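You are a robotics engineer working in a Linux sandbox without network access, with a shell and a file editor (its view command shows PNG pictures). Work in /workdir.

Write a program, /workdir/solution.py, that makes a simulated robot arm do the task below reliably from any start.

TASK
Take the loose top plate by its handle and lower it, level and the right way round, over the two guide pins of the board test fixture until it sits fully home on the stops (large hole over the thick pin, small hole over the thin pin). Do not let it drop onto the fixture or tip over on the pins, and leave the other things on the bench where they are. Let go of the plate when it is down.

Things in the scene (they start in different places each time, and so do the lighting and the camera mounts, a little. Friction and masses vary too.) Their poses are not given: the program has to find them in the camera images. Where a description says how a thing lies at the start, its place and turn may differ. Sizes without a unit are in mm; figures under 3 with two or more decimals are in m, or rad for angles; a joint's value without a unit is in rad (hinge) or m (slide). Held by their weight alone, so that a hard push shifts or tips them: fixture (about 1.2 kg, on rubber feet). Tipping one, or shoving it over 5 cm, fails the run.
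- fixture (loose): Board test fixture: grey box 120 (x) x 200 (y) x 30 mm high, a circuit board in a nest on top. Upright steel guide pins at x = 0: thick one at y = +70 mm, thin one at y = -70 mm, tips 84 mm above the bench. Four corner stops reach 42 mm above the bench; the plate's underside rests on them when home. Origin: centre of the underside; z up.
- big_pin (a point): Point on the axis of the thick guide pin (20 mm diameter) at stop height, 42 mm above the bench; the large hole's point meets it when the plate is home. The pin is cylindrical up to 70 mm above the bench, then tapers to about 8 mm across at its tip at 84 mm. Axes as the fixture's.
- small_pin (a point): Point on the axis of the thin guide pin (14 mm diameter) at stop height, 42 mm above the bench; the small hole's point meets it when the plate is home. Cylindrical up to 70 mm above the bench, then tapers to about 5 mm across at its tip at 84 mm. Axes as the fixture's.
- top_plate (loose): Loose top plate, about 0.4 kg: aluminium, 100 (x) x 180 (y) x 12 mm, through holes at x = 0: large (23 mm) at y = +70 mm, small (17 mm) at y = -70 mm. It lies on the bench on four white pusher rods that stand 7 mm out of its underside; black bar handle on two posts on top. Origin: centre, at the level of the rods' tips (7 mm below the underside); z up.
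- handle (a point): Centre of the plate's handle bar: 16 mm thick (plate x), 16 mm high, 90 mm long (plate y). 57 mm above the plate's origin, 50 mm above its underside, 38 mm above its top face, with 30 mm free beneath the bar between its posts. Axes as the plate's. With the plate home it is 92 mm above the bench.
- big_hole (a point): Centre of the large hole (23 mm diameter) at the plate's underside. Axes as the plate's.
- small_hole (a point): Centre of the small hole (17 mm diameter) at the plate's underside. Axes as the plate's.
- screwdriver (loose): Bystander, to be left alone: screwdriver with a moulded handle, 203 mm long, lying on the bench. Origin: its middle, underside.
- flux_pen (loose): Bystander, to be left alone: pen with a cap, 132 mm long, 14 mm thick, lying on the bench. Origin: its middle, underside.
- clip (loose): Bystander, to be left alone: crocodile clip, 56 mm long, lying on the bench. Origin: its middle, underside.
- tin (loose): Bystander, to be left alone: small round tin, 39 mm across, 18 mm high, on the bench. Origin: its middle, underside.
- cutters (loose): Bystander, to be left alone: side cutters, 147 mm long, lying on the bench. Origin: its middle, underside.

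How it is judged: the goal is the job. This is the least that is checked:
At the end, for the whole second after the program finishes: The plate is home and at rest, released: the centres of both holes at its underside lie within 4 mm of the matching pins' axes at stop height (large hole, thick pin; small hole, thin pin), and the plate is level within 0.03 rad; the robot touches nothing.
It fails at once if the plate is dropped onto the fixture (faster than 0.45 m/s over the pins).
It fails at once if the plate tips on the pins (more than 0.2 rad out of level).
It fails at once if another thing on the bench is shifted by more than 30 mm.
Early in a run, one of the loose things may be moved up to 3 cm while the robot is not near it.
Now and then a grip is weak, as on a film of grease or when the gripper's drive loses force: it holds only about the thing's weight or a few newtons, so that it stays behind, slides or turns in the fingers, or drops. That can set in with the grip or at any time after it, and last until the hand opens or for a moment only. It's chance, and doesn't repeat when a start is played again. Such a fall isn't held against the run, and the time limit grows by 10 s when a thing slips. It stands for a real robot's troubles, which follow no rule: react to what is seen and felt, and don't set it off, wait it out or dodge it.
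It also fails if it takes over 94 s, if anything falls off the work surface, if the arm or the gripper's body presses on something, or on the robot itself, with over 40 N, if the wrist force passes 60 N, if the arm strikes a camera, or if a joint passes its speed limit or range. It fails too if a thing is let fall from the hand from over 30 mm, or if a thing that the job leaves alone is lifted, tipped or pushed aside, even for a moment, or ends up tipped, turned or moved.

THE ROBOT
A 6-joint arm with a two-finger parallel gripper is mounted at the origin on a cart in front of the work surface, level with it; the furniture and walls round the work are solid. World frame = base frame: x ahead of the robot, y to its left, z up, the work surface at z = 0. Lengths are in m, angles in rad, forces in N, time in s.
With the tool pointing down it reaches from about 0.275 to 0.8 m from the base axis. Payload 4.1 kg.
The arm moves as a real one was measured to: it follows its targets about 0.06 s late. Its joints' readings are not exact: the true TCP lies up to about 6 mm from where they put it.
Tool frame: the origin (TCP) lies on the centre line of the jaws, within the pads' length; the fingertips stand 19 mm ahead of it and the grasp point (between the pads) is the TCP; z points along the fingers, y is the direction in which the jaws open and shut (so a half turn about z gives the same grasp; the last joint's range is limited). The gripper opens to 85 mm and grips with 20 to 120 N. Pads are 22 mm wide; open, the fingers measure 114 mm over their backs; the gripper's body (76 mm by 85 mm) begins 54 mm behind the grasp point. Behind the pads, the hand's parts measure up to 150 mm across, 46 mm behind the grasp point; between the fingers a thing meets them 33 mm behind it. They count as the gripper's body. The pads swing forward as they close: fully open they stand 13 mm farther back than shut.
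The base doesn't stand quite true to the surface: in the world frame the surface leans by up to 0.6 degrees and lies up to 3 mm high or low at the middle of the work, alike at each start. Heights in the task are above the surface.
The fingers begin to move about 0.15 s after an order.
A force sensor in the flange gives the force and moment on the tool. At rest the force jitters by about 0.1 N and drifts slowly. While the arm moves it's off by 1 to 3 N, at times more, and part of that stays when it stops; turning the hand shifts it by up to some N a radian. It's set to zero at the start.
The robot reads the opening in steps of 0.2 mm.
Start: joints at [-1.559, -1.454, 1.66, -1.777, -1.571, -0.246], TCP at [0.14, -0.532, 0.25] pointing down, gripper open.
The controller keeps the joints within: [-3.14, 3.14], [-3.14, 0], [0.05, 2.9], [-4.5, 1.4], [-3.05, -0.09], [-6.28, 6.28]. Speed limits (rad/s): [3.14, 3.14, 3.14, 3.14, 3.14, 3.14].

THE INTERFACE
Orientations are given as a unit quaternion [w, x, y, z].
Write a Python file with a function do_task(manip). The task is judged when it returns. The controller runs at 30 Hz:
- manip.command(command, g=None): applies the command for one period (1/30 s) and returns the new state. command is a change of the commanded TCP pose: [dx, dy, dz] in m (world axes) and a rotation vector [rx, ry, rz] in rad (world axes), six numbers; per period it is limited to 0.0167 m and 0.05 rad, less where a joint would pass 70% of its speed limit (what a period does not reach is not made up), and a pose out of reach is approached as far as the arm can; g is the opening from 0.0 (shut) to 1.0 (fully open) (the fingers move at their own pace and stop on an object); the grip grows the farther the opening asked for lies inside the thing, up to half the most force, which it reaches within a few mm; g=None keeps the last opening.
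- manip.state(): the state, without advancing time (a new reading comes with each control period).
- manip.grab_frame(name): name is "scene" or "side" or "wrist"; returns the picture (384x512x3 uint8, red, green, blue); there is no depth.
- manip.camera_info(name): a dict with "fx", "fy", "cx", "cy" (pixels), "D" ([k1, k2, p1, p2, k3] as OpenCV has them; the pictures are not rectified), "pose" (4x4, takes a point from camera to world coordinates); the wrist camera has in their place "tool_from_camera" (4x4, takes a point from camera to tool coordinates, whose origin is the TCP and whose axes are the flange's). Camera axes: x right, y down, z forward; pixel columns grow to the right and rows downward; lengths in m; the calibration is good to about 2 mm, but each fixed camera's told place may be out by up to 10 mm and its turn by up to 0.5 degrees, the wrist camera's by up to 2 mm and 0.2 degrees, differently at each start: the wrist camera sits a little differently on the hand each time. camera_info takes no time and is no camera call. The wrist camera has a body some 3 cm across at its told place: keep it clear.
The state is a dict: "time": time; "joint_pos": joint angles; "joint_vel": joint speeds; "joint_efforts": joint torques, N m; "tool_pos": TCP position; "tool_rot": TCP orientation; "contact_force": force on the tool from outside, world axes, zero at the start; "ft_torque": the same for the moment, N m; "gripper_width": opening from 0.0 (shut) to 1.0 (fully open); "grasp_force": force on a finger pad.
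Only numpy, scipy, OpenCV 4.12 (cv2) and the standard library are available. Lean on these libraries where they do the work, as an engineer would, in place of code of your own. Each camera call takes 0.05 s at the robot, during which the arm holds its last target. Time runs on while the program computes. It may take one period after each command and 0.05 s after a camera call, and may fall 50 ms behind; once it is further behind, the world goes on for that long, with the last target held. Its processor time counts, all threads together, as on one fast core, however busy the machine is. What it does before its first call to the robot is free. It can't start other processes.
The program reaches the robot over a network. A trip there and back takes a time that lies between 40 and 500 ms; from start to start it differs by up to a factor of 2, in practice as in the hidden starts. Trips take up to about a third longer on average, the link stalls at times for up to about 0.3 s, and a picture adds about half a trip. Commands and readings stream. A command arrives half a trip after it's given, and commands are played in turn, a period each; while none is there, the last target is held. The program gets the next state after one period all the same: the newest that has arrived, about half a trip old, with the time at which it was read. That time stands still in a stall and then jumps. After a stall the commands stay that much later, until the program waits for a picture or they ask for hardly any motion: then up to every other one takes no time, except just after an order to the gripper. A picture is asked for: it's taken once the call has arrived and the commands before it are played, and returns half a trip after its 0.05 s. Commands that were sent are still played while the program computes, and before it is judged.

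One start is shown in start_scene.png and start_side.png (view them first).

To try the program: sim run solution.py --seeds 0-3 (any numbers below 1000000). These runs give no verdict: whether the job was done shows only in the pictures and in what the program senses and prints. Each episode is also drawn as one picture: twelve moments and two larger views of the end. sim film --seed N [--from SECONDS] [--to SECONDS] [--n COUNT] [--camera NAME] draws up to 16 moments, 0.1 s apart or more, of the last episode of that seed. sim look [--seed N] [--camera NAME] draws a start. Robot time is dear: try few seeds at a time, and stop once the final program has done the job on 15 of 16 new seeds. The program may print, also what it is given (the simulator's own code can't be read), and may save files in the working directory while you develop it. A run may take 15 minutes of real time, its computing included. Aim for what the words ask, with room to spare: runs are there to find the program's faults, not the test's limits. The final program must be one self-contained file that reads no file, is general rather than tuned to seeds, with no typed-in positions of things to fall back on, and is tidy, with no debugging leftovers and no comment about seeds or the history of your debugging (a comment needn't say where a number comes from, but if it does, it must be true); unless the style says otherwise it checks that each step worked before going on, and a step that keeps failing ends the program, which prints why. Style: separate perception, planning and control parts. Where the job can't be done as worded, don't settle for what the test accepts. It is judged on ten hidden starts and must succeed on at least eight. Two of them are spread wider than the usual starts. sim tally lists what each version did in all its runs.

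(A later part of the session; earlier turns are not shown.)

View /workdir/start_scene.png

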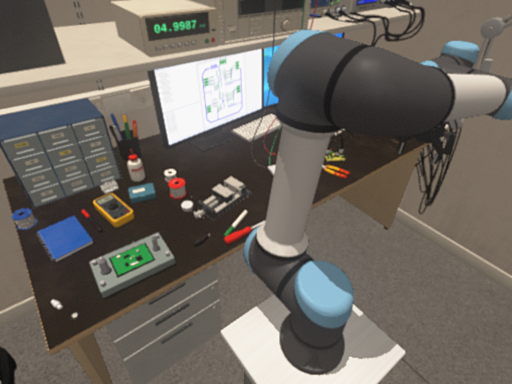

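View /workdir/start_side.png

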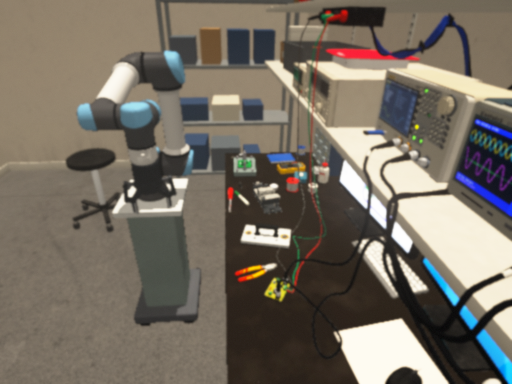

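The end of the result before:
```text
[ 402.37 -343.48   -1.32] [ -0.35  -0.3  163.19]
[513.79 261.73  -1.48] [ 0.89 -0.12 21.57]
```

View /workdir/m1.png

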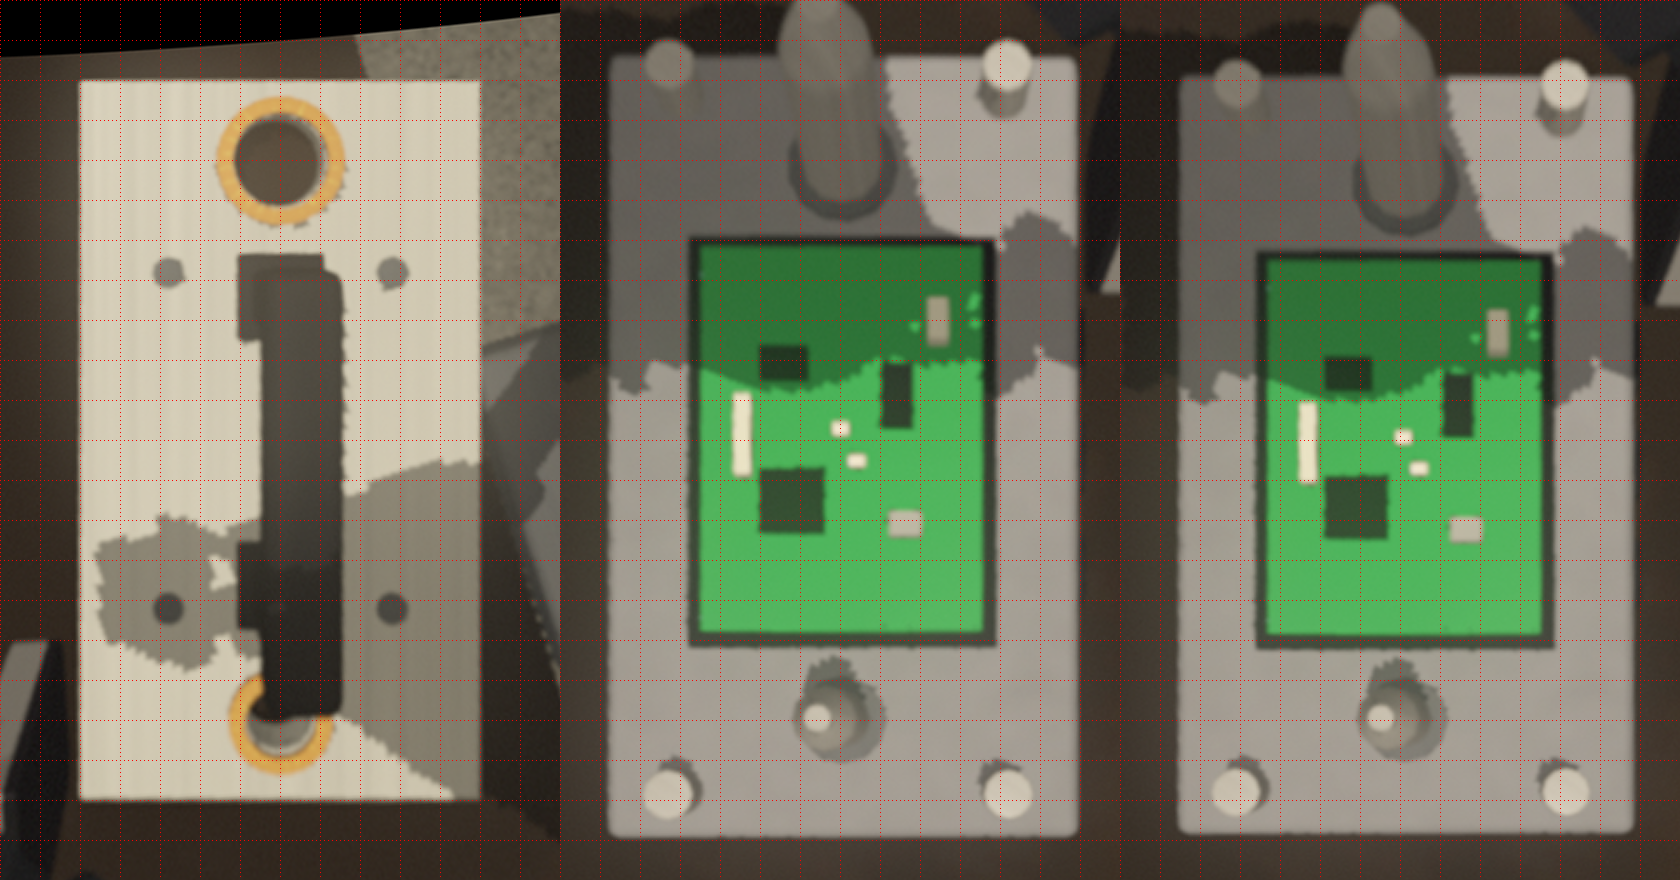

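```bash
cd /workdir; cat > part_head.py <<'E'
"""Put the loose top plate over the guide pins of the board test fixture.

The file has four parts: geometry, perception (pictures to poses), control
(poses to arm commands) and planning (the steps of the job and their checks).
Lengths are in m and angles in rad; a pose is a 4x4 matrix.
"""
from collections import namedtuple

import cv2
import numpy as np
from scipy.optimize import least_squares
from scipy.spatial.transform import Rotation

# =============================================================================
# Geometry
# =============================================================================

MM = 1e-3
PIN_Y = 70 * MM            # pins and holes lie at y = +-PIN_Y, the large at +y
PIN_TIP_Z = 84 * MM        # fixture frame
HOME_Z = 35 * MM           # the plate's origin in the fixture frame when home
BOARD_Z = 35 * MM          # top of the circuit board, fixture frame
PLATE_UNDER_Z = 7 * MM     # plate frame
PLATE_TOP_Z = 19 * MM
HANDLE_Z = 57 * MM
UP = np.array([0.0, 0.0, 1.0])


def make_pose(position=(0, 0, 0), rotvec=(0, 0, 0)):
    pose = np.eye(4)
    pose[:3, :3] = Rotation.from_rotvec(rotvec).as_matrix()
    pose[:3, 3] = position
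    return pose


def flat_pose(x, y, z, yaw):
    return make_pose((x, y, z), (0, 0, yaw))


def shifted(pose, offset):
    """The pose moved by an offset given in world axes."""
    return make_pose(offset) @ pose


def transform(pose, points):
    return np.asarray(points) @ pose[:3, :3].T + pose[:3, 3]


def rotvec_of(matrix):
    return Rotation.from_matrix(matrix[:3, :3]).as_rotvec()


def yaw_of(pose):
    return np.arctan2(pose[1, 0], pose[0, 0])


def tilt_of(pose):
    return np.arccos(np.clip(pose[2, 2], -1, 1))


def wrap(angle):
    return (angle + np.pi) % (2 * np.pi) - np.pi


HALF_TURN = flat_pose(0, 0, 0, np.pi)

E
cat > part_perc.py <<'E'

# =============================================================================
# Perception
# =============================================================================

GREY, GREEN, BRASS = range(3)
CHANNEL_MIX = np.array([[1 / 3, 1 / 3, 1 / 3],      # rows weigh red, green, blue
                        [-0.7, 1.4, -0.7],
                        [0.8, 0.2, -1.1]], np.float32)
MIN_EDGE_SLOPE = 3.0       # grey levels per pixel

# Sample points on a part's edges, each with the direction in which its
# channel grows darker.
Edges = namedtuple("Edges", "points normals channels")
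# A fitted pose, with the share of the edge points in view that bear it out.
Fit = namedtuple("Fit", "pose support")


def rectangle_edges(half_x, half_y, z, channel, bright_inside=True, corner=4.0):
    """Edges of a centred rectangle, without its corners; sizes in mm."""
    rows = []
    for side in (1, -1):
        for y in np.linspace(corner - half_y, half_y - corner, int(half_y / 2)):
            rows.append((side * half_x, y, z, side, 0, 0))
        for x in np.linspace(corner - half_x, half_x - corner, int(half_x / 2)):
            rows.append((x, side * half_y, z, 0, side, 0))
    rows = np.array(rows, float)
    return Edges(rows[:, :3] * MM, rows[:, 3:] * (1 if bright_inside else -1),
                 np.full(len(rows), channel))


def circle_edges(x, y, z, radius, channel, bright_inside=True, count=16):
    """Edges of a level circle; sizes in mm."""
    angle = np.linspace(0, 2 * np.pi, count, endpoint=False)
    outward = np.c_[np.cos(angle), np.sin(angle), np.zeros(count)]
    return Edges(((x, y, z) + radius * outward) * MM,
                 outward * (1 if bright_inside else -1), np.full(count, channel))


def join_edges(*parts):
    return Edges(*(np.concatenate(field) for field in zip(*parts)))


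def pick_edges(edges, keep):
    return Edges(*(field[keep] for field in edges))


class View:
    """A picture with its calibration and the pose of the camera."""

    def __init__(self, image, info, tool_pose=None):
        self.image = image
        self.channels = cv2.transform(image.astype(np.float32), CHANNEL_MIX)
        self.matrix = np.array([[info["fx"], 0, info["cx"]],
                                [0, info["fy"], info["cy"]], [0, 0, 1]])
        self.distortion = np.asarray(info["D"], float)
        self.tool_pose = tool_pose
        self.pose = (np.asarray(info["pose"]) if tool_pose is None
                     else tool_pose @ info["tool_from_camera"])
        self.from_world = np.linalg.inv(self.pose)

    def project(self, points):
        in_camera = transform(self.from_world, points)
        return cv2.projectPoints(in_camera, np.zeros(3), np.zeros(3),
                                 self.matrix, self.distortion)[0][:, 0]

    def contains(self, points, margin=3):
        """Which points fall inside the picture."""
        height, width = self.image.shape[:2]
        in_camera = transform(self.from_world, points)
        ahead = np.linalg.norm(in_camera[:, :2], axis=1) < 1.2 * in_camera[:, 2]
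        u, v = self.project(points).T
        return (ahead & (u > margin) & (u < width - 1 - margin)
                & (v > margin) & (v < height - 1 - margin))

    def sample(self, pixels):
        """The channels at an (n, m, 2) array of pixel positions."""
        return cv2.remap(self.channels, pixels.astype(np.float32), None,
                         cv2.INTER_CUBIC, borderMode=cv2.BORDER_REPLICATE)

    def top_view(self, corner, size, step, z):
        """The picture laid onto the level plane at height z; pixel (i, j) of
        the result lies at corner + step * (j, i)."""
        plane = np.array([[step, 0, corner[0]], [0, step, corner[1]],
                          [0, 0, z], [0, 0, 1]])
        grid = cv2.initUndistortRectifyMap(
            self.matrix, self.distortion, None,
            np.linalg.inv(self.from_world[:3] @ plane), size, cv2.CV_32FC2)[0]
        return cv2.remap(self.channels, grid, None, cv2.INTER_LINEAR)


def search_edges(view, edges, pose, reach):
    """Look for each edge along its normal, up to reach pixels either way.

    Returns the pixels found, the normals in the picture and the slopes."""
    points = transform(pose, edges.points)
    along = np.cross(UP, edges.normals) @ pose[:3, :3].T
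    pixels = view.project(points)
    tangent = view.project(points + MM * along) - pixels
    normal = np.c_[-tangent[:, 1], tangent[:, 0]]
    normal /= np.linalg.norm(normal, axis=1, keepdims=True)
    offsets = np.arange(-reach - 1, reach + 1.25, 0.5)
    rows = np.arange(len(pixels))
    profile = view.sample(pixels[:, None] + offsets[:, None] * normal[:, None])
    profile = profile[rows, :, edges.channels]
    slope = (profile[:, :-4] - profile[:, 4:]) / 2
    offsets = offsets[2:-2]
    nearness = np.exp(-0.5 * (offsets / reach) ** 2)
    peak = np.zeros(slope.shape, bool)
    peak[:, 1:-1] = (slope[:, 1:-1] >= slope[:, :-2]) & (slope[:, 1:-1] > slope[:, 2:])
    best = np.argmax(peak * np.sqrt(np.maximum(slope, 0)) * nearness, axis=1)
    best = np.clip(best, 1, len(offsets) - 2)
    before, at, after = (slope[rows, best + k] for k in (-1, 0, 1))
    fraction = (after - before) / np.maximum(2 * (2 * at - before - after), 1e-3)
    offset = offsets[best] + 0.5 * np.clip(fraction, -1, 1)
    return pixels + offset[:, None] * normal, normal, at * peak[rows, best]


def edge_support(view, edges, pose):
    """The share of the edges found within a pixel of where the pose puts them."""
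    found, _, slope = search_edges(view, edges, pose, 3)
    miss = np.linalg.norm(found - view.project(transform(pose, edges.points)), axis=1)
    return np.mean((slope > MIN_EDGE_SLOPE) & (miss < 1.0))


def fit_edges(view, edges, guess, spread, reaches=(14, 8, 4, 3), is_hidden=None):
    """Refine a pose until the part's edges meet those in the picture.

    spread says how far the guess may be off (x, y, z, and turns about them, in
    the part's axes); is_hidden tells which world points are covered."""
    change = np.zeros(6)
    pose = guess
    for reach in reaches:
        points = transform(pose, edges.points)
        shown = view.contains(points)
        if is_hidden is not None:
            shown &= ~is_hidden(points)
        if shown.sum() < 30:
            return Fit(pose, 0.0)
        in_view = pick_edges(edges, shown)
        found, normal, slope = search_edges(view, in_view, pose, reach)
        good = slope > MIN_EDGE_SLOPE
        if good.sum() < 20:
            return Fit(pose, 0.0)
        points, found, normal = in_view.points[good], found[good], normal[good]
        scale = reach / 6

        def residuals(c):
            pixels = view.project(transform(guess @ make_pose(c[:3], c[3:]), points))
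            miss = np.sum((pixels - found) * normal, axis=1) / scale
            return np.r_[np.sign(miss) * np.sqrt(np.log1p(miss ** 2)), c / spread]

        change = least_squares(residuals, change, x_scale=[MM] * 3 + [0.01] * 3,
                               diff_step=None, ftol=1e-3, max_nfev=8).x
        pose = guess @ make_pose(change[:3], change[3:])
    return Fit(pose, edge_support(view, in_view, pose))
E
cat > meas2.py <<'E'
exec(open('part_head.py').read()+open('part_perc.py').read())
import pickle,time
np.set_printoptions(precision=2,suppress=True,linewidth=160)
sh,log=pickle.load(open('d/e1.pkl','rb')); P,F=pickle.load(open('d/PF.pkl','rb'))
def tp(s):
    T=np.eye(4);T[:3,:3]=Rotation.from_quat(s['tool_rot'],scalar_first=True).as_matrix();T[:3,3]=s['tool_pos'];return T
V=[View(s[1],s[3],tp(s[2])) for s in sh if s[0]=='wrist']
def fm(p):
    return join_edges(rectangle_edges(p[0],p[1],p[2],GREY),rectangle_edges(p[3],p[4],p[5],GREEN),rectangle_edges(p[6],p[7],p[8],GREY,False),
     *[circle_edges(a*p[9],b*p[10],42,p[11],GREY) for a in(1,-1) for b in (1,-1)],circle_edges(0,70,84,p[12],GREY),circle_edges(0,-70,84,p[13],GREY),
     circle_edges(0,70,p[16],p[14],GREY,False),circle_edges(0,-70,p[16],p[15],GREY,False))
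def pm(p):
    return join_edges(rectangle_edges(50,90,19,GREY),circle_edges(0,70,p[0],p[1],BRASS,count=32),circle_edges(0,-70,p[0],p[2],BRASS,count=32),circle_edges(0,70,p[0],p[3],BRASS,False,32),circle_edges(0,-70,p[0],p[4],BRASS,False,32),
     *[circle_edges(a*p[5],b*p[6],p[7],p[8],GREY,False) for a in(1,-1) for b in (1,-1)])
def bundle(model,p,views,T0,sig):
    p=np.array(p,float);p0=p.copy()
    Ts=[fit_edges(v,model(p),T0,np.array([.01]*3+[.05]*3)).pose for v in views]
    for it in range(3):
        m=model(p);obs=[]
        for v,T in zip(views,Ts):
            f,n,s=search_edges(v,m,T,3);obs.append((f,n,(s>4)&v.contains(transform(T,m.points))))
        def res(x):
            mm=model(x[:len(p)]);out=[(x[:len(p)]-p0)/sig]
            for i,(v,T,(f,n,g)) in enumerate(zip(views,Ts,obs)):
                c=x[len(p)+6*i:][:6]/1000
                out.append(((v.project(transform(T@make_pose(c[:3],c[3:]),mm.points))-f)*n).sum(1)[g])
            return np.concatenate(out)
        x=least_squares(res,np.r_[p,np.zeros(6*len(views))],loss='cauchy',f_scale=.4).x;p=x[:len(p)]
        Ts=[T@make_pose(c[:3],c[3:]) for T,c in zip(Ts,x[len(p):].reshape(-1,6)/1000)]
        print(p,np.median(abs(res(x))))
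    for v,T in zip(views,Ts):
        t=time.time();f=fit_edges(v,model(p),T0,np.array([.01]*3+[.05]*3))
        print(T[:3,3]*1000,Rotation.from_matrix(T[:3,:3]).as_euler('xyz',degrees=True),edge_support(v,model(p),T),f.pose[:3,3]*1000,time.time()-t)
bundle(fm,[60.5,100.5,29,36.5,49,35,39.5,52.5,34,42.5,90.5,6,4,2.5,13.5,11,31],V[4:],F,3)
bundle(pm,[19.5,16,13,11.5,8.5,28,42,19.5,4],V[:3],P,3)
E
python3 meas2.py
```

```text
Traceback (most recent call last):
  File "/workdir/meas2.py", line 34, in <module>
    bundle(fm,[60.5,100.5,29,36.5,49,35,39.5,52.5,34,42.5,90.5,6,4,2.5,13.5,11,31],V[4:],F,3)
    ~~~~~~^^^^^^^^^^^^^^^^^^^^^^^^^^^^^^^^^^^^^^^^^^^^^^^^^^^^^^^^^^^^^^^^^^^^^^^^^^^^^^^^^^^
  File "/workdir/meas2.py", line 28, in bundle
    x=least_squares(res,np.r_[p,np.zeros(6*len(views))],loss='cauchy',f_scale=.4).x;p=x[:len(p)]
      ~~~~~~~~~~~~~^^^^^^^^^^^^^^^^^^^^^^^^^^^^^^^^^^^^^^^^^^^^^^^^^^^^^^^^^^^^^^
  File "/workdir/meas2.py", line 26, in res
    out.append(((v.project(transform(T@make_pose(c[:3],c[3:]),mm.points))-f)*n).sum(1)[g])
                 ~~~~~~~~~~~~~~~~~~~~~~~~~~~~~~~~~~~~~~~~~~~~~~~~~~~~~~~~^~
ValueError: operands could not be broadcast together with shapes (426,2) (462,2)
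```

```bash
cd /workdir; python3 - <<'E'
s=open('part_perc.py').read()
a=s.index("        points, found, normal = in_view");b=s.index("        pose = guess @ make_pose(change")
s=s[:a]+'''        points, found, normal = in_view.points[good], found[good], normal[good]

        def misses(c):
            pixels = view.project(transform(guess @ make_pose(c[:3], c[3:]), points))
            return np.sum((pixels - found) * normal, axis=1)

        miss, jacobian = misses(change), approx_fprime(change, misses, 1e-6)
        step = np.zeros(6)
        for scale in np.geomspace(reach / 2, reach / 8, 6):
            weight = 1 / np.hypot(scale, miss + jacobian @ step)    # Cauchy loss
            step = np.linalg.lstsq(
                np.vstack([weight[:, None] * jacobian, np.diag(1 / spread)]),
                -np.r_[weight * miss, change / spread], rcond=None)[0]
        change = change + step
'''+s[b:]
open('part_perc.py','w').write(s)
E
sed -i 's/import least_squares/import approx_fprime/' part_head.py
sed -i 's/^import pickle,time/import pickle,time\nfrom scipy.optimize import least_squares/; s/part_perc.py.).read())/part_perc.py'"'"').read().replace("int(half_y \/ 2)","30").replace("int(half_x \/ 2)","20"))/' meas2.py; python3 meas2.py
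```

```text
[ 59.98 100.04  27.92  35.49  48.48  33.67  38.82  51.88  31.1   40.77  88.1    5.69   3.88   2.58  13.84  10.92  30.76] 1.2064355235780089
[59.9  99.98 27.81 35.45 48.44 33.56 38.78 51.84 30.98 40.72 87.98  5.74  4.1   2.58 13.89 10.97 30.71] 0.1630102752363154
[59.9  99.97 27.81 35.44 48.44 33.56 38.78 51.84 30.99 40.72 87.98  5.74  4.11  2.58 13.91 10.97 30.71] 0.1242953945340876
[513.29 261.62   0.76] [ 0.28  0.14 21.61] 0.9719626168224299 [513.29 261.63   0.75] 0.027599334716796875
[513.69 261.68   0.69] [ 0.4   0.23 21.61] 0.969626168224299 [513.68 261.68   0.7 ] 0.024985313415527344
[513.9  261.78   0.49] [ 0.47  0.21 21.6 ] 0.9509345794392523 [513.9  261.78   0.51] 0.02373361587524414
[513.53 262.38   0.2 ] [ 0.39  0.21 21.61] 0.8738317757009346 [513.53 262.38   0.2 ] 0.023508548736572266
[512.18 261.96   0.46] [ 0.27  0.39 21.61] 0.9626168224299065 [512.19 261.96   0.47] 0.024272680282592773
[19.76 15.85 12.86 11.81  8.64 28.   41.97 18.92  3.85] 0.1763125383359892
[19.78 15.84 12.85 11.81  8.62 27.99 41.96 18.93  3.85] 0.1501486373009861
[19.78 15.85 12.84 11.8   8.62 27.99 41.96 18.93  3.85] 0.1509562529275078
[ 407.08 -349.93   14.51] [ -0.9    8.82 162.96] 0.2328767123287671 [ 406.57 -348.93   11.49] 0.018317222595214844
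[ 402.34 -343.27   -0.69] [ -0.08   0.02 163.16] 0.9623287671232876 [ 402.34 -343.27   -0.68] 0.03934192657470703
[ 402.54 -343.5    -1.01] [ -0.07  -0.02 163.18] 0.9315068493150684 [ 402.55 -343.51   -1.01] 0.04085969924926758
```

```bash
cd /workdir; cat > p2.py <<'E'
import pickle
def do_task(m):
    d={n:(m.grab_frame(n),m.camera_info(n)) for n in('side','scene')}
    k='%.6f'%d['side'][1]['pose'][0,3]; print(k,m.state()['time'])
    pickle.dump(d,open(f'd/c_{k}.pkl','wb'))
E
sim run p2.py --seeds 10-25 | grep -v -e peaks -e printed | paste - - 
```

```text
seed 10: ran (2.75 s)	    0.352843 1.225
seed 11: ran (2.72 s)	    0.345270 1.2
seed 12: ran (2.51 s)	    0.360142 1.025
seed 13: ran (2.94 s)	    0.365664 1.3917
seed 14: ran (2.94 s)	    0.370864 1.3833
seed 15: ran (2.98 s)	    0.370870 1.4083
seed 16: ran (2.38 s)	    0.372235 0.9167
seed 17: ran (2.94 s)	    0.346136 1.3917
seed 18: ran (2.99 s)	    0.342444 1.4167
seed 19: ran (2.52 s)	    0.347592 1.025
seed 20: ran (2.72 s)	    0.357299 1.2
seed 21: ran (2.41 s)	    0.354678 0.9417
seed 22: ran (2.94 s)	    0.344084 1.3833
seed 23: ran (2.69 s)	    0.350401 1.175
seed 24: ran (2.93 s)	    0.369159 1.3667
seed 25: ran (2.44 s)	    0.339071 0.9667
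16 run
```

```bash
cd /workdir; cat > part_det.py <<'E'


PLATE_EDGES = join_edges(
    rectangle_edges(50, 90, 19, GREY),
    *(circle_edges(0, y, 19.8, radius, BRASS, outer, 28) for y, radius, outer in (
        (70, 15.85, True), (70, 11.75, False), (-70, 12.85, True), (-70, 8.7, False))),
    *(circle_edges(x, y, 19, 3.85, GREY, False, 8)              # ends of the rods
      for x in (-28, 28) for y in (-42, 42)))
PIN_EDGES = join_edges(
    circle_edges(0, 70, 84, 4.1, GREY), circle_edges(0, -70, 84, 2.6, GREY),    # tips
    circle_edges(0, 70, 30.7, 13.9, GREY, False, 24),                           # collars
    circle_edges(0, -70, 30.7, 11.0, GREY, False, 24))
FIXTURE_EDGES = join_edges(
    rectangle_edges(59.9, 100, 27.8, GREY),                     # box
    rectangle_edges(38.8, 51.8, 31, GREY, False),               # nest
    rectangle_edges(35.45, 48.45, 33.6, GREEN),                 # board
    *(circle_edges(x, y, 42, 5.75, GREY) for x in (-40.7, 40.7) for y in (-88, 88)),
    PIN_EDGES)

# The part of the bench that is searched: lowest x and y, and extent.
BENCH_CORNER = np.array([0.26, -0.66])
BENCH_SIZE = np.array([0.50, 1.24])


def bench_view(view, step, z):
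    return view.top_view(BENCH_CORNER, tuple((BENCH_SIZE / step).astype(int)), step, z)


def spot_fixture(view):
    """Rough pose of the fixture, up to a half turn, from its green board."""
    step = 2 * MM
    top = bench_view(view, step, BOARD_Z)
    green = (top[..., GREEN] > 25) & (top[..., GREEN] > 0.45 * top[..., GREY])
    green = cv2.morphologyEx(green.astype(np.uint8), cv2.MORPH_CLOSE, np.ones((5, 5)))
    green = cv2.morphologyEx(green, cv2.MORPH_OPEN, np.ones((7, 7)))
    contours = cv2.findContours(green, cv2.RETR_EXTERNAL, cv2.CHAIN_APPROX_SIMPLE)[0]
    board = max(contours, key=cv2.contourArea, default=None)
    if board is None or cv2.contourArea(board) * step ** 2 < 0.002:
        return None
    centre, (width, height), angle = cv2.minAreaRect(board)
    yaw = np.radians(angle) + (np.pi / 2 if width > height else 0)
    return flat_pose(*(BENCH_CORNER + step * np.array(centre)), 0, yaw)


def spot_plate(view, count=2):
    """The places that look most like the plate, a bright oblong on the dark
    bench, as (score, pose up to a half turn)."""
    step, half = 5 * MM, 24
    top = bench_view(view, step, PLATE_TOP_Z)
    white = np.clip(top[..., GREY] - np.abs(top[..., GREEN]), 90, 220)
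    white = cv2.copyMakeBorder(white, *[half // 2] * 4, cv2.BORDER_CONSTANT, value=90)
    yaws = np.radians(np.arange(0, 180, 10))
    x, y = np.meshgrid(*[np.arange(-half, half + 1) * step] * 2)
    scores = []
    for yaw in yaws:
        across = np.abs(x * np.cos(yaw) + y * np.sin(yaw))
        along = np.abs(y * np.cos(yaw) - x * np.sin(yaw))
        outside = np.maximum(across - 50 * MM, along - 90 * MM)
        face = (outside < 0) & ((across > 15 * MM) | (along > 45 * MM))
        rim = (outside > 5 * MM) & (outside < 25 * MM)
        template = (face / face.sum() - rim / rim.sum()).astype(np.float32)
        scores.append(cv2.matchTemplate(white, template, cv2.TM_CCORR) / 130)
    best, turn = np.max(scores, axis=0), np.argmax(scores, axis=0)
    found = []
    for _ in range(count):
        _, score, _, (j, i) = cv2.minMaxLoc(best)
        place = BENCH_CORNER + step * (np.array([j, i]) + half - half // 2)
        found.append((score, flat_pose(*place, 0, yaws[turn[i, j]])))
        cv2.circle(best, (j, i), 20, -1.0, cv2.FILLED)
    return found
E
cat > t1.py <<'E'
exec(''.join(open(f'part_{n}.py').read() for n in('head','perc','det')))
import pickle,glob,time
np.set_printoptions(precision=0,suppress=True,linewidth=160)
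f=lambda T:None if T is None else np.r_[T[:2,3]*1000,np.degrees(yaw_of(T))%180]
ims=[]
for fn in sorted(glob.glob('d/c_*')):
    d=pickle.load(open(fn,'rb'));print(fn)
    for n in d:
        t=time.time();v=View(*d[n]);a=spot_fixture(v);b=spot_plate(v)
        print('  ',n,f(a),[(round(s,2),f(T)) for s,T in b],round(time.time()-t,3))
    v=View(*d['side']);ims.append(np.clip(bench_view(v,.003,.02)[...,0],0,255).astype('u1'))
cv2.imwrite('m1.png',np.vstack([np.hstack(ims[:8]),np.hstack(ims[8:])]))
E
python3 t1.py
```

View /workdir/m1.png

```text
d/c_0.339071.pkl
   side [ 505. -371.  174.] [(0.63, array([440., 245.,  70.])), (0.38, array([560., -20.,   0.]))] 0.061
   scene None [(0.75, array([415., 225.,  60.])), (0.35, array([ 320., -180.,   10.]))] 0.04
d/c_0.342444.pkl
   side [449. 209. 160.] [(0.76, array([ 480., -300.,   60.])), (0.38, array([505., -55., 100.]))] 0.042
   scene [446. 184. 161.] [(0.35, array([ 555., -125.,   20.])), (0.34, array([ 475., -305.,   60.]))] 0.03
d/c_0.344084.pkl
   side [494. 298.   8.] [(0.83, array([ 415., -280.,  170.])), (0.39, array([545., -15.,   0.]))] 0.026
   scene [477. 281.   6.] [(0.27, array([ 320., -175.,   10.])), (0.26, array([ 540., -120.,   20.]))] 0.023
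d/c_0.345270.pkl
   side [ 455. -353.  159.] [(0.56, array([470., 265.,  30.])), (0.51, array([545., -20.,   0.]))] 0.031
   scene None [(0.59, array([465., 260.,  30.])), (0.49, array([ 680., -580.,   40.]))] 0.025
d/c_0.346136.pkl
   side [ 509. -363.  174.] [(0.7, array([445., 190., 160.])), (0.39, array([530., -45.,   0.]))] 0.025
   scene None [(0.69, array([465., 225., 160.])), (0.34, array([ 320., -170.,    0.]))] 0.016
d/c_0.347592.pkl
   side [487. 201. 161.] [(0.77, array([ 515., -380.,  110.])), (0.37, array([555., -35.,   0.]))] 0.027
   scene [474. 212. 160.] [(0.28, array([ 550., -120.,   20.])), (0.23, array([ 500., -345.,  110.]))] 0.033
d/c_0.350401.pkl
   side [ 521. -371.  163.] [(0.67, array([540., 205.,  10.])), (0.44, array([530., -30.,   0.]))] 0.045
   scene None [(0.63, array([540., 225.,  10.])), (0.49, array([ 325., -165.,   30.]))] 0.028
d/c_0.352843.pkl
   side [ 480. -354.  164.] [(0.6, array([525., 195.,  20.])), (0.3, array([540., -70.,   0.]))] 0.013
   scene None [(0.6, array([530., 185.,  10.])), (0.28, array([ 565., -125.,   20.]))] 0.011
d/c_0.354678.pkl
   side [ 535. -445.  162.] [(0.69, array([485., 255.,  40.])), (0.37, array([550., -50.,   0.]))] 0.011
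   scene None [(0.67, array([505., 280.,  30.])), (0.3, array([ 570., -135.,   20.]))] 0.011
d/c_0.357299.pkl
   side [694. 125.  92.] [(0.66, array([ 435., -365.,  120.])), (0.59, array([610., 490.,   0.]))] 0.068
   scene [465. 262.   0.] [(0.36, array([ 565., -140.,   20.])), (0.31, array([670., 515.,  90.]))] 0.04
d/c_0.360142.pkl
   side [462. 186. 166.] [(0.8, array([ 520., -350.,   50.])), (0.41, array([535., -30.,   0.]))] 0.038
   scene [473. 186. 165.] [(0.45, array([ 530., -345.,   50.])), (0.23, array([ 560., -130.,   20.]))] 0.051
d/c_0.365664.pkl
   side [489. 257. 169.] [(0.67, array([ 410., -325.,   40.])), (0.36, array([570., -35., 130.]))] 0.04
   scene [489. 250. 169.] [(0.28, array([ 560., -130.,   20.])), (0.17, array([560., -20., 120.]))] 0.046
d/c_0.369159.pkl
   side [509. 277.   0.] [(0.88, array([ 500., -420.,  170.])), (0.49, array([540., -50.,   0.]))] 0.051
   scene [507. 313.   0.] [(0.37, array([ 560., -120.,   20.])), (0.36, array([ 330., -165.,   20.]))] 0.06
d/c_0.370864.pkl
   side [519. 146.  18.] [(0.84, array([ 570., -375.,    0.])), (0.45, array([540., -50.,   0.]))] 0.054
   scene [526. 175.  16.] [(0.37, array([ 570., -335.,    0.])), (0.35, array([ 560., -115.,   20.]))] 0.038
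d/c_0.370870.pkl
   side [ 492. -405.  159.] [(0.71, array([460., 165., 160.])), (0.34, array([560., -30., 170.]))] 0.031
   scene None [(0.69, array([455., 180., 160.])), (0.31, array([ 550., -130.,   20.]))] 0.092
d/c_0.372235.pkl
   side [436. 167. 174.] [(0.72, array([ 495., -440.,  120.])), (0.35, array([505., -90., 110.]))] 0.02
   scene [428. 185. 173.] [(0.31, array([ 550., -115.,   20.])), (0.23, array([ 320., -155.,   10.]))] 0.015
```

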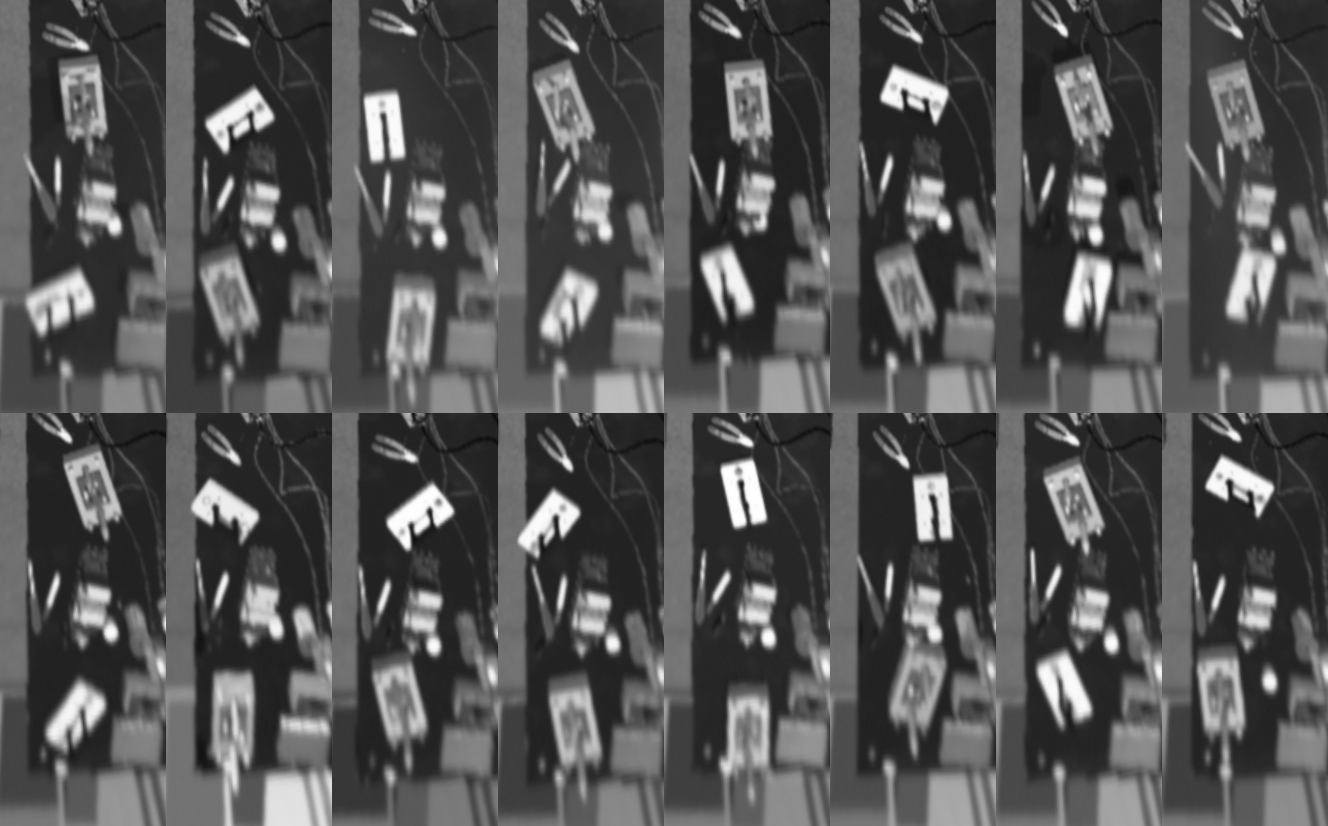

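```bash
cd /workdir; python3 - <<'E'
s=open('part_perc.py').read()
s=s.replace("return cv2.remap(self.channels, grid, None, cv2.INTER_LINEAR)","return cv2.remap(self.image, grid, None, cv2.INTER_LINEAR)")
s=s.replace('''    def contains(self''','''    def rays(self, pixels):
        """Unit vectors in world axes through the pixels."""
        flat = cv2.undistortPoints(np.asarray(pixels, float).reshape(-1, 1, 2),
                                   self.matrix, self.distortion)[:, 0]
        rays = np.c_[flat, np.ones(len(flat))] @ self.pose[:3, :3].T
        return rays / np.linalg.norm(rays, axis=1, keepdims=True)

    def contains(self''')
open('part_perc.py','w').write(s)
s=open('part_det.py').read()
a=s.index("def spot_fixture");b=s.index("def spot_plate")
s=s[:a]+'''def spot_fixture(view):
    """The places that look like the fixture's green board, as (score, pose of
    the fixture up to a half turn)."""
    step, board_area = 2 * MM, 0.0069
    hsv = cv2.cvtColor(bench_view(view, step, BOARD_Z), cv2.COLOR_RGB2HSV)
    green = cv2.inRange(hsv, (45, 50, 40), (78, 255, 255))
    green = cv2.morphologyEx(green, cv2.MORPH_CLOSE, np.ones((5, 5)))
    green = cv2.morphologyEx(green, cv2.MORPH_OPEN, np.ones((7, 7)))
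    found = []
    for blob in cv2.findContours(green, cv2.RETR_EXTERNAL, cv2.CHAIN_APPROX_SIMPLE)[0]:
        size = cv2.contourArea(blob) * step ** 2 / board_area
        if size > 0.25:
            centre, (width, height), angle = cv2.minAreaRect(blob)
            yaw = np.radians(angle) + (np.pi / 2 if width > height else 0)
            place = BENCH_CORNER + step * np.array(centre)
            found.append((min(size, 1 / size), flat_pose(*place, 0, yaw)))
    return found


'''+s[b:]
s=s.replace("white = np.clip(top[..., GREY] - np.abs(top[..., GREEN]), 90, 220)","white = np.clip(top.min(axis=2), 80, 210).astype(np.float32)").replace("value=90","value=80")
s+='''

def likely_places(spot, views):
    """What spot finds in the views, best first and each place only once."""
    places = []
    for _, pose in sorted((f for view in views for f in spot(view)), key=lambda f: -f[0]):
        if all(np.linalg.norm(pose[:2, 3] - other[:2, 3]) > 0.07 for other in places):
            places.append(pose)
    return places


def best_fit(view, edges, guesses, spread, enough, is_hidden=None):
    """Fit from one guess after another until a fit has enough support."""
    best = Fit(None, 0.0)
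    for guess in guesses:
        fit = fit_edges(view, edges, guess, spread, is_hidden)
        if fit.support > best.support:
            best = fit
        if best.support >= enough:
            break
    return best


def trusted(fit):
    return fit.pose if fit.support >= MIN_SUPPORT else None


def measure_fixture(view):
    """Pose of the uncovered fixture in a wrist view, or None."""
    spread = np.array([0.02, 0.02, 0.005, 0.01, 0.01, 0.2])
    for rough in likely_places(spot_fixture, [view]):
        fits = [fit_edges(view, FIXTURE_EDGES, rough @ turn, spread)
                for turn in (np.eye(4), HALF_TURN)]
        # Only the pins tell one end from the other.
        fit = max(fits, key=lambda f: edge_support(view, PIN_EDGES, f.pose))
        if fit.support >= MIN_SUPPORT:
            return fit.pose
    return None


def behind_plate(view, plate):
    """A test of whether world points are covered by the plate or the hand."""
    eye = transform(np.linalg.inv(plate), view.pose[:3, 3])

    def is_hidden(points):
        rays = transform(np.linalg.inv(plate), points) - eye
        crossing = eye + rays * ((PLATE_TOP_Z - eye[2]) / rays[:, 2:])
        covered = np.all(np.abs(crossing[:, :2]) < (54 * MM, 94 * MM), axis=1)
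        return covered | behind_hand(view)(points)

    return is_hidden


def behind_hand(view):
    """A test of whether world points are covered by the closed hand."""
    return lambda points: view.project(points)[:, 1] > HAND_ROW


def track_fixture(view, last, plate):
    """Pose of the fixture seen past the held plate, or None. It may have slid
    on the bench by a few centimetres since it was last measured."""
    spread = np.array([0.02, 0.02, 0.0003, 0.001, 0.001, 0.1])
    shifts = sorted(((x, y) for x in range(-28, 29, 14) for y in range(-28, 29, 14)),
                    key=np.linalg.norm)
    guesses = (last @ flat_pose(x * MM, y * MM, 0, yaw)
               for yaw in (0, 0.15, -0.15) for x, y in shifts)
    return trusted(best_fit(view, FIXTURE_EDGES, guesses, spread, 0.8,
                            behind_plate(view, plate)))


def bush_pairs(view):
    """Pairs of pixels that may be the centres of the plate's two brass bushes."""
    hsv = cv2.cvtColor(view.image, cv2.COLOR_RGB2HSV)
    brass = cv2.inRange(hsv, (11, 95, 100), (26, 215, 255))
    rings = []
    for blob in cv2.findContours(brass, cv2.RETR_EXTERNAL, cv2.CHAIN_APPROX_NONE)[0]:
        centre, radius = cv2.minEnclosingCircle(blob)
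        roundness = cv2.contourArea(cv2.convexHull(blob)) / (np.pi * radius ** 2)
        if 7 < radius < 45 and roundness > 0.35:
            rings.append((np.array(centre), radius, roundness))
    pairs = [(min(a[2], b[2]), a[0], b[0]) for a, b in combinations(rings, 2)
             if 3.3 < np.linalg.norm(a[0] - b[0]) / (a[1] + b[1]) < 7]
    return [pair[1:] for pair in sorted(pairs, key=lambda pair: -pair[0])[:3]]


def pose_from_bushes(view, large, small, pitch, roll):
    """The plate pose that puts its bushes on two pixels, with the large end
    raised by pitch and the plate rolled about its length."""
    to_large, to_small = view.rays([large, small])
    to_large, to_small = to_large / -to_large[2], to_small / -to_small[2]
    rise = 2 * PIN_Y * np.sin(pitch)
    apart = to_large - to_small
    depth = np.roots([apart @ apart, -2 * rise * apart @ to_large,
                      rise ** 2 * to_large @ to_large - 4 * PIN_Y ** 2]).real.max()
    large, small = (depth - rise) * to_large, depth * to_small
    yaw = np.arctan2(*(large - small)[1::-1]) - np.pi / 2
    turn = Rotation.from_euler("ZXY", (yaw, pitch, roll)).as_rotvec()
    return (make_pose(view.pose[:3, 3] + (large + small) / 2, turn)
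            @ make_pose(-PLATE_TOP_Z * UP))


def measure_plate(view):
    """Pose of the plate, lying flat or aslant, in a wrist view, or None."""
    spread = np.array([0.02, 0.02, 0.03, 0.3, 0.3, 0.2])
    pairs = bush_pairs(view)
    slants = (0, 0.45, -0.45)
    guesses = (pose_from_bushes(view, *ends, pitch, roll)
               for pitch in slants for roll in slants
               for pair in pairs for ends in (pair, pair[::-1]))
    return trusted(best_fit(view, PLATE_EDGES, guesses, spread, 0.8))


def measure_held_plate(view, plate_in_tool):
    """Pose of the plate in the tool frame, or None if it isn't in the hand. It
    may have slid along the fingers or swung between them."""
    spread = np.array([0.003, 0.01, 0.01, 0.2, 0.02, 0.02])
    guesses = (view.tool_pose @ make_pose((0, 0, slide), (0, swing, 0)) @ plate_in_tool
               for swing in (0, 0.12, -0.12, 0.25, -0.25) for slide in (0, 12 * MM, 24 * MM))
    pose = trusted(best_fit(view, PLATE_EDGES, guesses, spread, 0.8, behind_hand(view)))
    return None if pose is None else np.linalg.inv(view.tool_pose) @ pose
'''
open('part_det.py','w').write(s)
s=open('part_perc.py').read()
s=s.replace("def fit_edges(view, edges, guess, spread, reaches=(14, 8, 4, 3), is_hidden=None)","def fit_edges(view, edges, guess, spread, is_hidden=None)").replace("for reach in reaches","for reach in (14, 8, 4, 3)")
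s=s.replace("# grey levels per pixel\n","# grey levels per pixel\nMIN_SUPPORT = 0.6          # a fit with less is not believed\nHAND_ROW = 255             # the hand shows below this row of a wrist picture\n")
open('part_perc.py','w').write(s)
E
sed -i 's/^from collections import namedtuple/&\nfrom itertools import combinations/; s/^BOARD_Z = 35 \* MM  /BOARD_Z = 33.6 * MM/' part_head.py
cat > part_ctrl.py <<'E'


# =============================================================================
# Control
# =============================================================================

PERIOD = 1 / 30
JAW_SPAN = 85 * MM
MAX_TURN_RATE = 1.3        # rad/s


def speed_profile(cruise_time, ramp_time):
    """Progress from 0 to 1, one entry a period, for a move that would take
    cruise_time at full speed and speeds up and slows down over ramp_time."""
    ramp = np.hanning(max(round(ramp_time / PERIOD), 1) + 2)[1:-1]
    speed = np.convolve(np.ones(max(int(np.ceil(cruise_time / PERIOD)), 1)), ramp)
    return np.cumsum(speed) / speed.sum()


class Arm:
    """Streams commands and keeps track of the commanded tool pose.

    Readings lag the commands by a trip over the network, so whatever depends
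    on a reading first waits in settle() until the readings have caught up."""

    def __init__(self, manip):
        self.manip = manip
        self.state = manip.state()
        self.target = self.pose
        self.forces = deque([self.state["contact_force"]], maxlen=4)

    @property
    def pose(self):
        turn = Rotation.from_quat(self.state["tool_rot"], scalar_first=True)
        return make_pose(self.state["tool_pos"], turn.as_rotvec())

    @property
    def force(self):
        return np.mean(self.forces, axis=0)

    @property
    def opening(self):
        return self.state["gripper_width"] * JAW_SPAN

    def step(self, pose, grip=None):
        change = np.r_[pose[:3, 3] - self.target[:3, 3],
                       rotvec_of(pose[:3, :3] @ self.target[:3, :3].T)]
        self.state = self.manip.command(change, grip)
        self.target = pose
        self.forces.append(self.state["contact_force"])

    def hold(self, seconds):
        for _ in range(round(seconds / PERIOD)):
            self.step(self.target)

    def wait_for(self, condition, timeout):
        for _ in range(round(timeout / PERIOD)):
            if condition():
                return True
            self.step(self.target)
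        return condition()

    def is_settled(self):
        error = np.linalg.inv(self.target) @ self.pose
        return (np.linalg.norm(error[:3, 3]) < 0.3 * MM
                and np.linalg.norm(rotvec_of(error)) < 0.003
                and np.abs(self.state["joint_vel"]).max() < 0.015)

    def settle(self):
        if not self.wait_for(self.is_settled, 1.5):
            gap = np.linalg.norm(self.pose[:3, 3] - self.target[:3, 3])
            if gap > 5 * MM:        # the controller has cut the commands short
                self.target = self.pose

    def move(self, goal, speed=0.3, ramp_time=0.5, stop_if=None):
        """Go straight to the goal. Returns False if stop_if cut the move short."""
        start = self.target
        travel = goal[:3, 3] - start[:3, 3]
        spin = wrap(yaw_of(goal) - yaw_of(start))
        bearing = wrap(np.arctan2(goal[1, 3], goal[0, 3]) - np.arctan2(start[1, 3], start[0, 3]))
        if abs(self.state["joint_pos"][5] + bearing - spin) > 5.2:   # spare the last joint
            spin -= 2 * np.pi * np.sign(spin)
        lean = rotvec_of(flat_pose(0, 0, 0, -spin) @ goal @ np.linalg.inv(start))
        cruise_time = max(np.linalg.norm(travel) / speed,
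                          (abs(spin) + np.linalg.norm(lean)) / MAX_TURN_RATE)

        def pose_at(progress):
            pose = flat_pose(0, 0, 0, progress * spin) @ make_pose(rotvec=progress * lean) @ start
            pose[:3, 3] = start[:3, 3] + progress * travel
            return pose

        last = 0.0
        for progress in speed_profile(cruise_time, ramp_time):
            self.step(pose_at(progress))
            if stop_if is not None and stop_if():
                braking = np.linspace(progress - last, 0, round(20 * speed) + 1)[1:]
                for coast in progress + np.cumsum(braking):
                    self.step(pose_at(min(coast, 1.0)))
                return False
            last = progress
        return True

    def close_hand(self):
        self.step(self.target, 0.0)
        self.wait_for(lambda: self.opening < 20 * MM, 3.0)
        self.hold(0.4)

    def open_hand(self):
        self.step(self.target, 1.0)
        return self.wait_for(lambda: self.opening > 60 * MM, 3.0)

    def look(self, camera="wrist"):
        if camera != "wrist":
            return View(self.manip.grab_frame(camera), self.manip.camera_info(camera))
        self.hold(0.2)
        image = self.manip.grab_frame(camera)
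        self.state = self.manip.state()
        self.settle()
        return View(image, self.manip.camera_info(camera), self.pose)
E
sed -i 's/import namedtuple/import deque, namedtuple/' part_head.py
cat > part_plan.py <<'E'

def tool_over(part, height, end=1):
    return part @ flat_pose(0,0,height,end*np.pi/2) @ make_pose(rotvec=(np.pi,0,0))
def level(p): return flat_pose(*p[:3,3],yaw_of(p))
def pp(n,T): print(n,None if T is None else np.r_[T[:3,3]*1000,Rotation.from_matrix(T[:3,:3]).as_euler('xyz',degrees=True)].round(2))
def do_task(manip):
    np.set_printoptions(precision=2,suppress=True,linewidth=160)
    arm=Arm(manip)
    views=[arm.look('side'),arm.look('scene')]
    f=likely_places(spot_fixture,views)[0]; p=likely_places(spot_plate,views)[0]
    if f[0,0]<0: f=f@HALF_TURN
    arm.move(tool_over(f,.23,-1)); F=measure_fixture(arm.look()); pp('F',F)
    end=-1 if F[0,0]>0 else 1
    arm.move(tool_over(F,.165,end)); F=measure_fixture(arm.look()); pp('F',F)
    arm.move(tool_over(flat_pose(*p[:3,3],yaw_of(p)+np.pi/2),.23)); P=measure_plate(arm.look()); pp('P',P)
    arm.move(tool_over(level(P),.14,end)); P=measure_plate(arm.look()); pp('P',P)
    G=tool_over(P,HANDLE_Z-.002,end)
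    arm.move(G,.12); arm.settle(); arm.close_hand(); print(arm.state)
    H=np.linalg.inv(G)@P;pp('H0',H)
    arm.move(shifted(G,.11*UP),.15); H=measure_held_plate(arm.look(),H); pp('H',H)
    hov=F@make_pose(.11*UP)@np.linalg.inv(H)
    arm.move(hov@make_pose((0,.07,0))); v=arm.look(); H=measure_held_plate(v,H); pp('H',H); F2=track_fixture(v,F,v.tool_pose@H); pp('F',F2)
    at=lambda z:F2@make_pose(z*UP)@np.linalg.inv(H)
    arm.move(at(.085),.1); v=arm.look(); H=measure_held_plate(v,H); pp('H',H)
    f0=arm.force
    print(arm.move(at(.045),.012,.2,lambda:np.linalg.norm(arm.force-f0)>5)); v=arm.look(); H=measure_held_plate(v,H); pp('H',H);print(arm.force-f0)
    f0=arm.force
    print(arm.move(at(.030),.002,.2,lambda:np.linalg.norm(arm.force-f0)>3)); arm.hold(1); print(arm.force-f0)
    pp('rel',np.linalg.inv(F2)@arm.pose@H)
    arm.open_hand(); arm.move(tool_over(F2,.165,end),.15); P=measure_plate(arm.look()); pp('rel',np.linalg.inv(F2)@P)
E
cat > harness.py <<'E'

_do=do_task
def do_task(manip):
    import pickle,traceback
    log=dict(shots=[],steps=[])
    class M:
        def command(s,c,g=None):
            st=manip.command(c,g); log['steps'].append((np.array(c),g,st)); return st
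        def state(s): return manip.state()
        def camera_info(s,n): return manip.camera_info(n)
        def grab_frame(s,n):
            im=manip.grab_frame(n); log['shots'].append((n,im,manip.state(),manip.camera_info(n))); return im
    key='%.5f'%manip.camera_info('side')['pose'][0,3]
    try: _do(M())
    except Exception: traceback.print_exc(file=__import__('sys').stdout)
    print('log',key,'t',manip.state()['time'])
    pickle.dump(log,open(f'd/r_{key}.pkl','wb'))
E
cat > mk.sh <<'E'
cat part_head.py part_perc.py part_det.py part_ctrl.py part_plan.py > solution.py; cat solution.py harness.py > dev.py
E
cat > show.py <<'E'
import pickle,sys,cv2,numpy as np
L=pickle.load(open(f'd/r_{sys.argv[1]}.pkl','rb'))
ims=[cv2.putText(s[1][...,::-1].copy(),'%d %.1f'%(i,s[2]['time']),(5,20),0,.6,(0,255,255),2) for i,s in enumerate(L['shots']) if s[0]=='wrist']
n=4
while len(ims)%n: ims.append(ims[0]*0)
cv2.imwrite('m1.png',np.vstack([np.hstack(ims[i:i+n]) for i in range(0,len(ims),n)]))
E
cat > t1.py <<'E'
from solution import *
import pickle,glob,time
np.set_printoptions(precision=0,suppress=True,linewidth=160)
f=lambda T:None if T is None else np.r_[T[:2,3]*1000,np.degrees(yaw_of(T))%180]
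for fn in sorted(glob.glob('d/c_*')):
    d=pickle.load(open(fn,'rb'));V=[View(*d[n]) for n in d]
    print([f(T) for T in likely_places(spot_fixture,V)],[(round(s,2),f(T)) for s,T in sorted(sum(map(spot_plate,V),[]),key=lambda a:-a[0])[:3]])
sh,log=pickle.load(open('d/e1.pkl','rb'))
for s in sh:
  if s[0]=='wrist':
    v=View(s[1],s[3],make_pose(s[2]['tool_pos'],Rotation.from_quat(s[2]['tool_rot'],scalar_first=True).as_rotvec()))
    t=time.time();pp('P',measure_plate(v));F=measure_fixture(v);pp('F',F);print(time.time()-t)
    if F is not None: print(edge_support(v,PIN_EDGES,F),edge_support(v,PIN_EDGES,F@HALF_TURN))
E
sh mk.sh; python3 t1.py | sed 's/array//g'
```

```text
[([ 506., -369.,  173.])] [(0.74, ([415., 225.,  60.])), (0.62, ([440., 245.,  60.])), (0.35, ([560., -20.,   0.]))]
[([448., 184., 160.])] [(0.74, ([ 480., -300.,   60.])), (0.35, ([505., -55., 100.])), (0.33, ([ 475., -305.,   60.]))]
[([479., 281.,   7.])] [(0.82, ([ 415., -280.,  170.])), (0.43, ([545., -15.,   0.])), (0.32, ([ 540., -120.,   20.]))]
[([ 456., -350.,  159.])] [(0.57, ([465., 260.,  30.])), (0.55, ([475., 260.,  30.])), (0.49, ([545., -20.,   0.]))]
[([ 510., -361.,  174.])] [(0.69, ([445., 190., 160.])), (0.66, ([465., 225., 160.])), (0.33, ([530., -45.,   0.]))]
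[([475., 212., 160.])] [(0.76, ([ 515., -380.,  110.])), (0.35, ([560., -35.,   0.])), (0.27, ([ 550., -120.,   20.]))]
[([ 521., -368.,  163.])] [(0.66, ([540., 205.,  10.])), (0.59, ([540., 225.,  10.])), (0.46, ([ 325., -165.,   30.]))]
[([ 480., -352.,  164.])] [(0.59, ([525., 195.,  20.])), (0.56, ([530., 185.,  10.])), (0.27, ([560., 100.,  20.]))]
[([ 535., -442.,  162.])] [(0.68, ([485., 255.,  40.])), (0.65, ([505., 280.,  30.])), (0.38, ([550., -50.,   0.]))]
[([459., 247.,   0.]), ([ 638., -448.,   90.])] [(0.66, ([ 435., -365.,  120.])), (0.56, ([610., 490.,   0.])), (0.35, ([ 565., -140.,   20.]))]
[([474., 186., 165.])] [(0.8, ([ 520., -350.,   50.])), (0.46, ([ 535., -345.,   50.])), (0.44, ([535., -30.,   0.]))]
[([490., 250., 169.])] [(0.67, ([ 410., -325.,   40.])), (0.35, ([570., -35., 130.])), (0.27, ([ 560., -130.,   20.]))]
[([509., 312.,   0.])] [(0.87, ([ 500., -420.,  170.])), (0.52, ([540., -50.,   0.])), (0.41, ([ 560., -120.,   20.]))]
[([528., 175.,  16.])] [(0.83, ([ 570., -375.,    0.])), (0.4, ([540., -50.,   0.])), (0.37, ([ 570., -335.,    0.]))]
[([ 492., -403.,  159.])] [(0.71, ([460., 165., 160.])), (0.69, ([455., 180., 160.])), (0.38, ([530., -45.,  20.]))]
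[([430., 185., 173.])] [(0.71, ([ 495., -440.,  120.])), (0.39, ([505., -90., 110.])), (0.36, ([ 550., -115.,   20.]))]
P [ 411. -324.    1.    0.   -0.  163.]
F None
0.056801557540893555
P [ 402. -343.   -1.   -0.   -0.  163.]
F None
0.05482339859008789
P [ 403. -344.   -1.   -0.   -0.  163.]
F None
0.05811905860900879
P None
F None
0.00649714469909668
P None
F [513. 262.   1.   0.   0.  22.]
0.07673168182373047
0.8375 0.1
P None
F [514. 262.   1.   0.   0.  22.]
0.07731413841247559
0.8875 0.0125
P None
F [514. 262.   1.   0.   0.  22.]
0.06580710411071777
0.8125 0.0125
P None
F [514. 262.   0.   0.   0.  22.]
0.0628819465637207
0.5875 0.05
P None
F [512. 262.   0.   0.   0.  22.]
0.08496451377868652
0.825 0.0625
```

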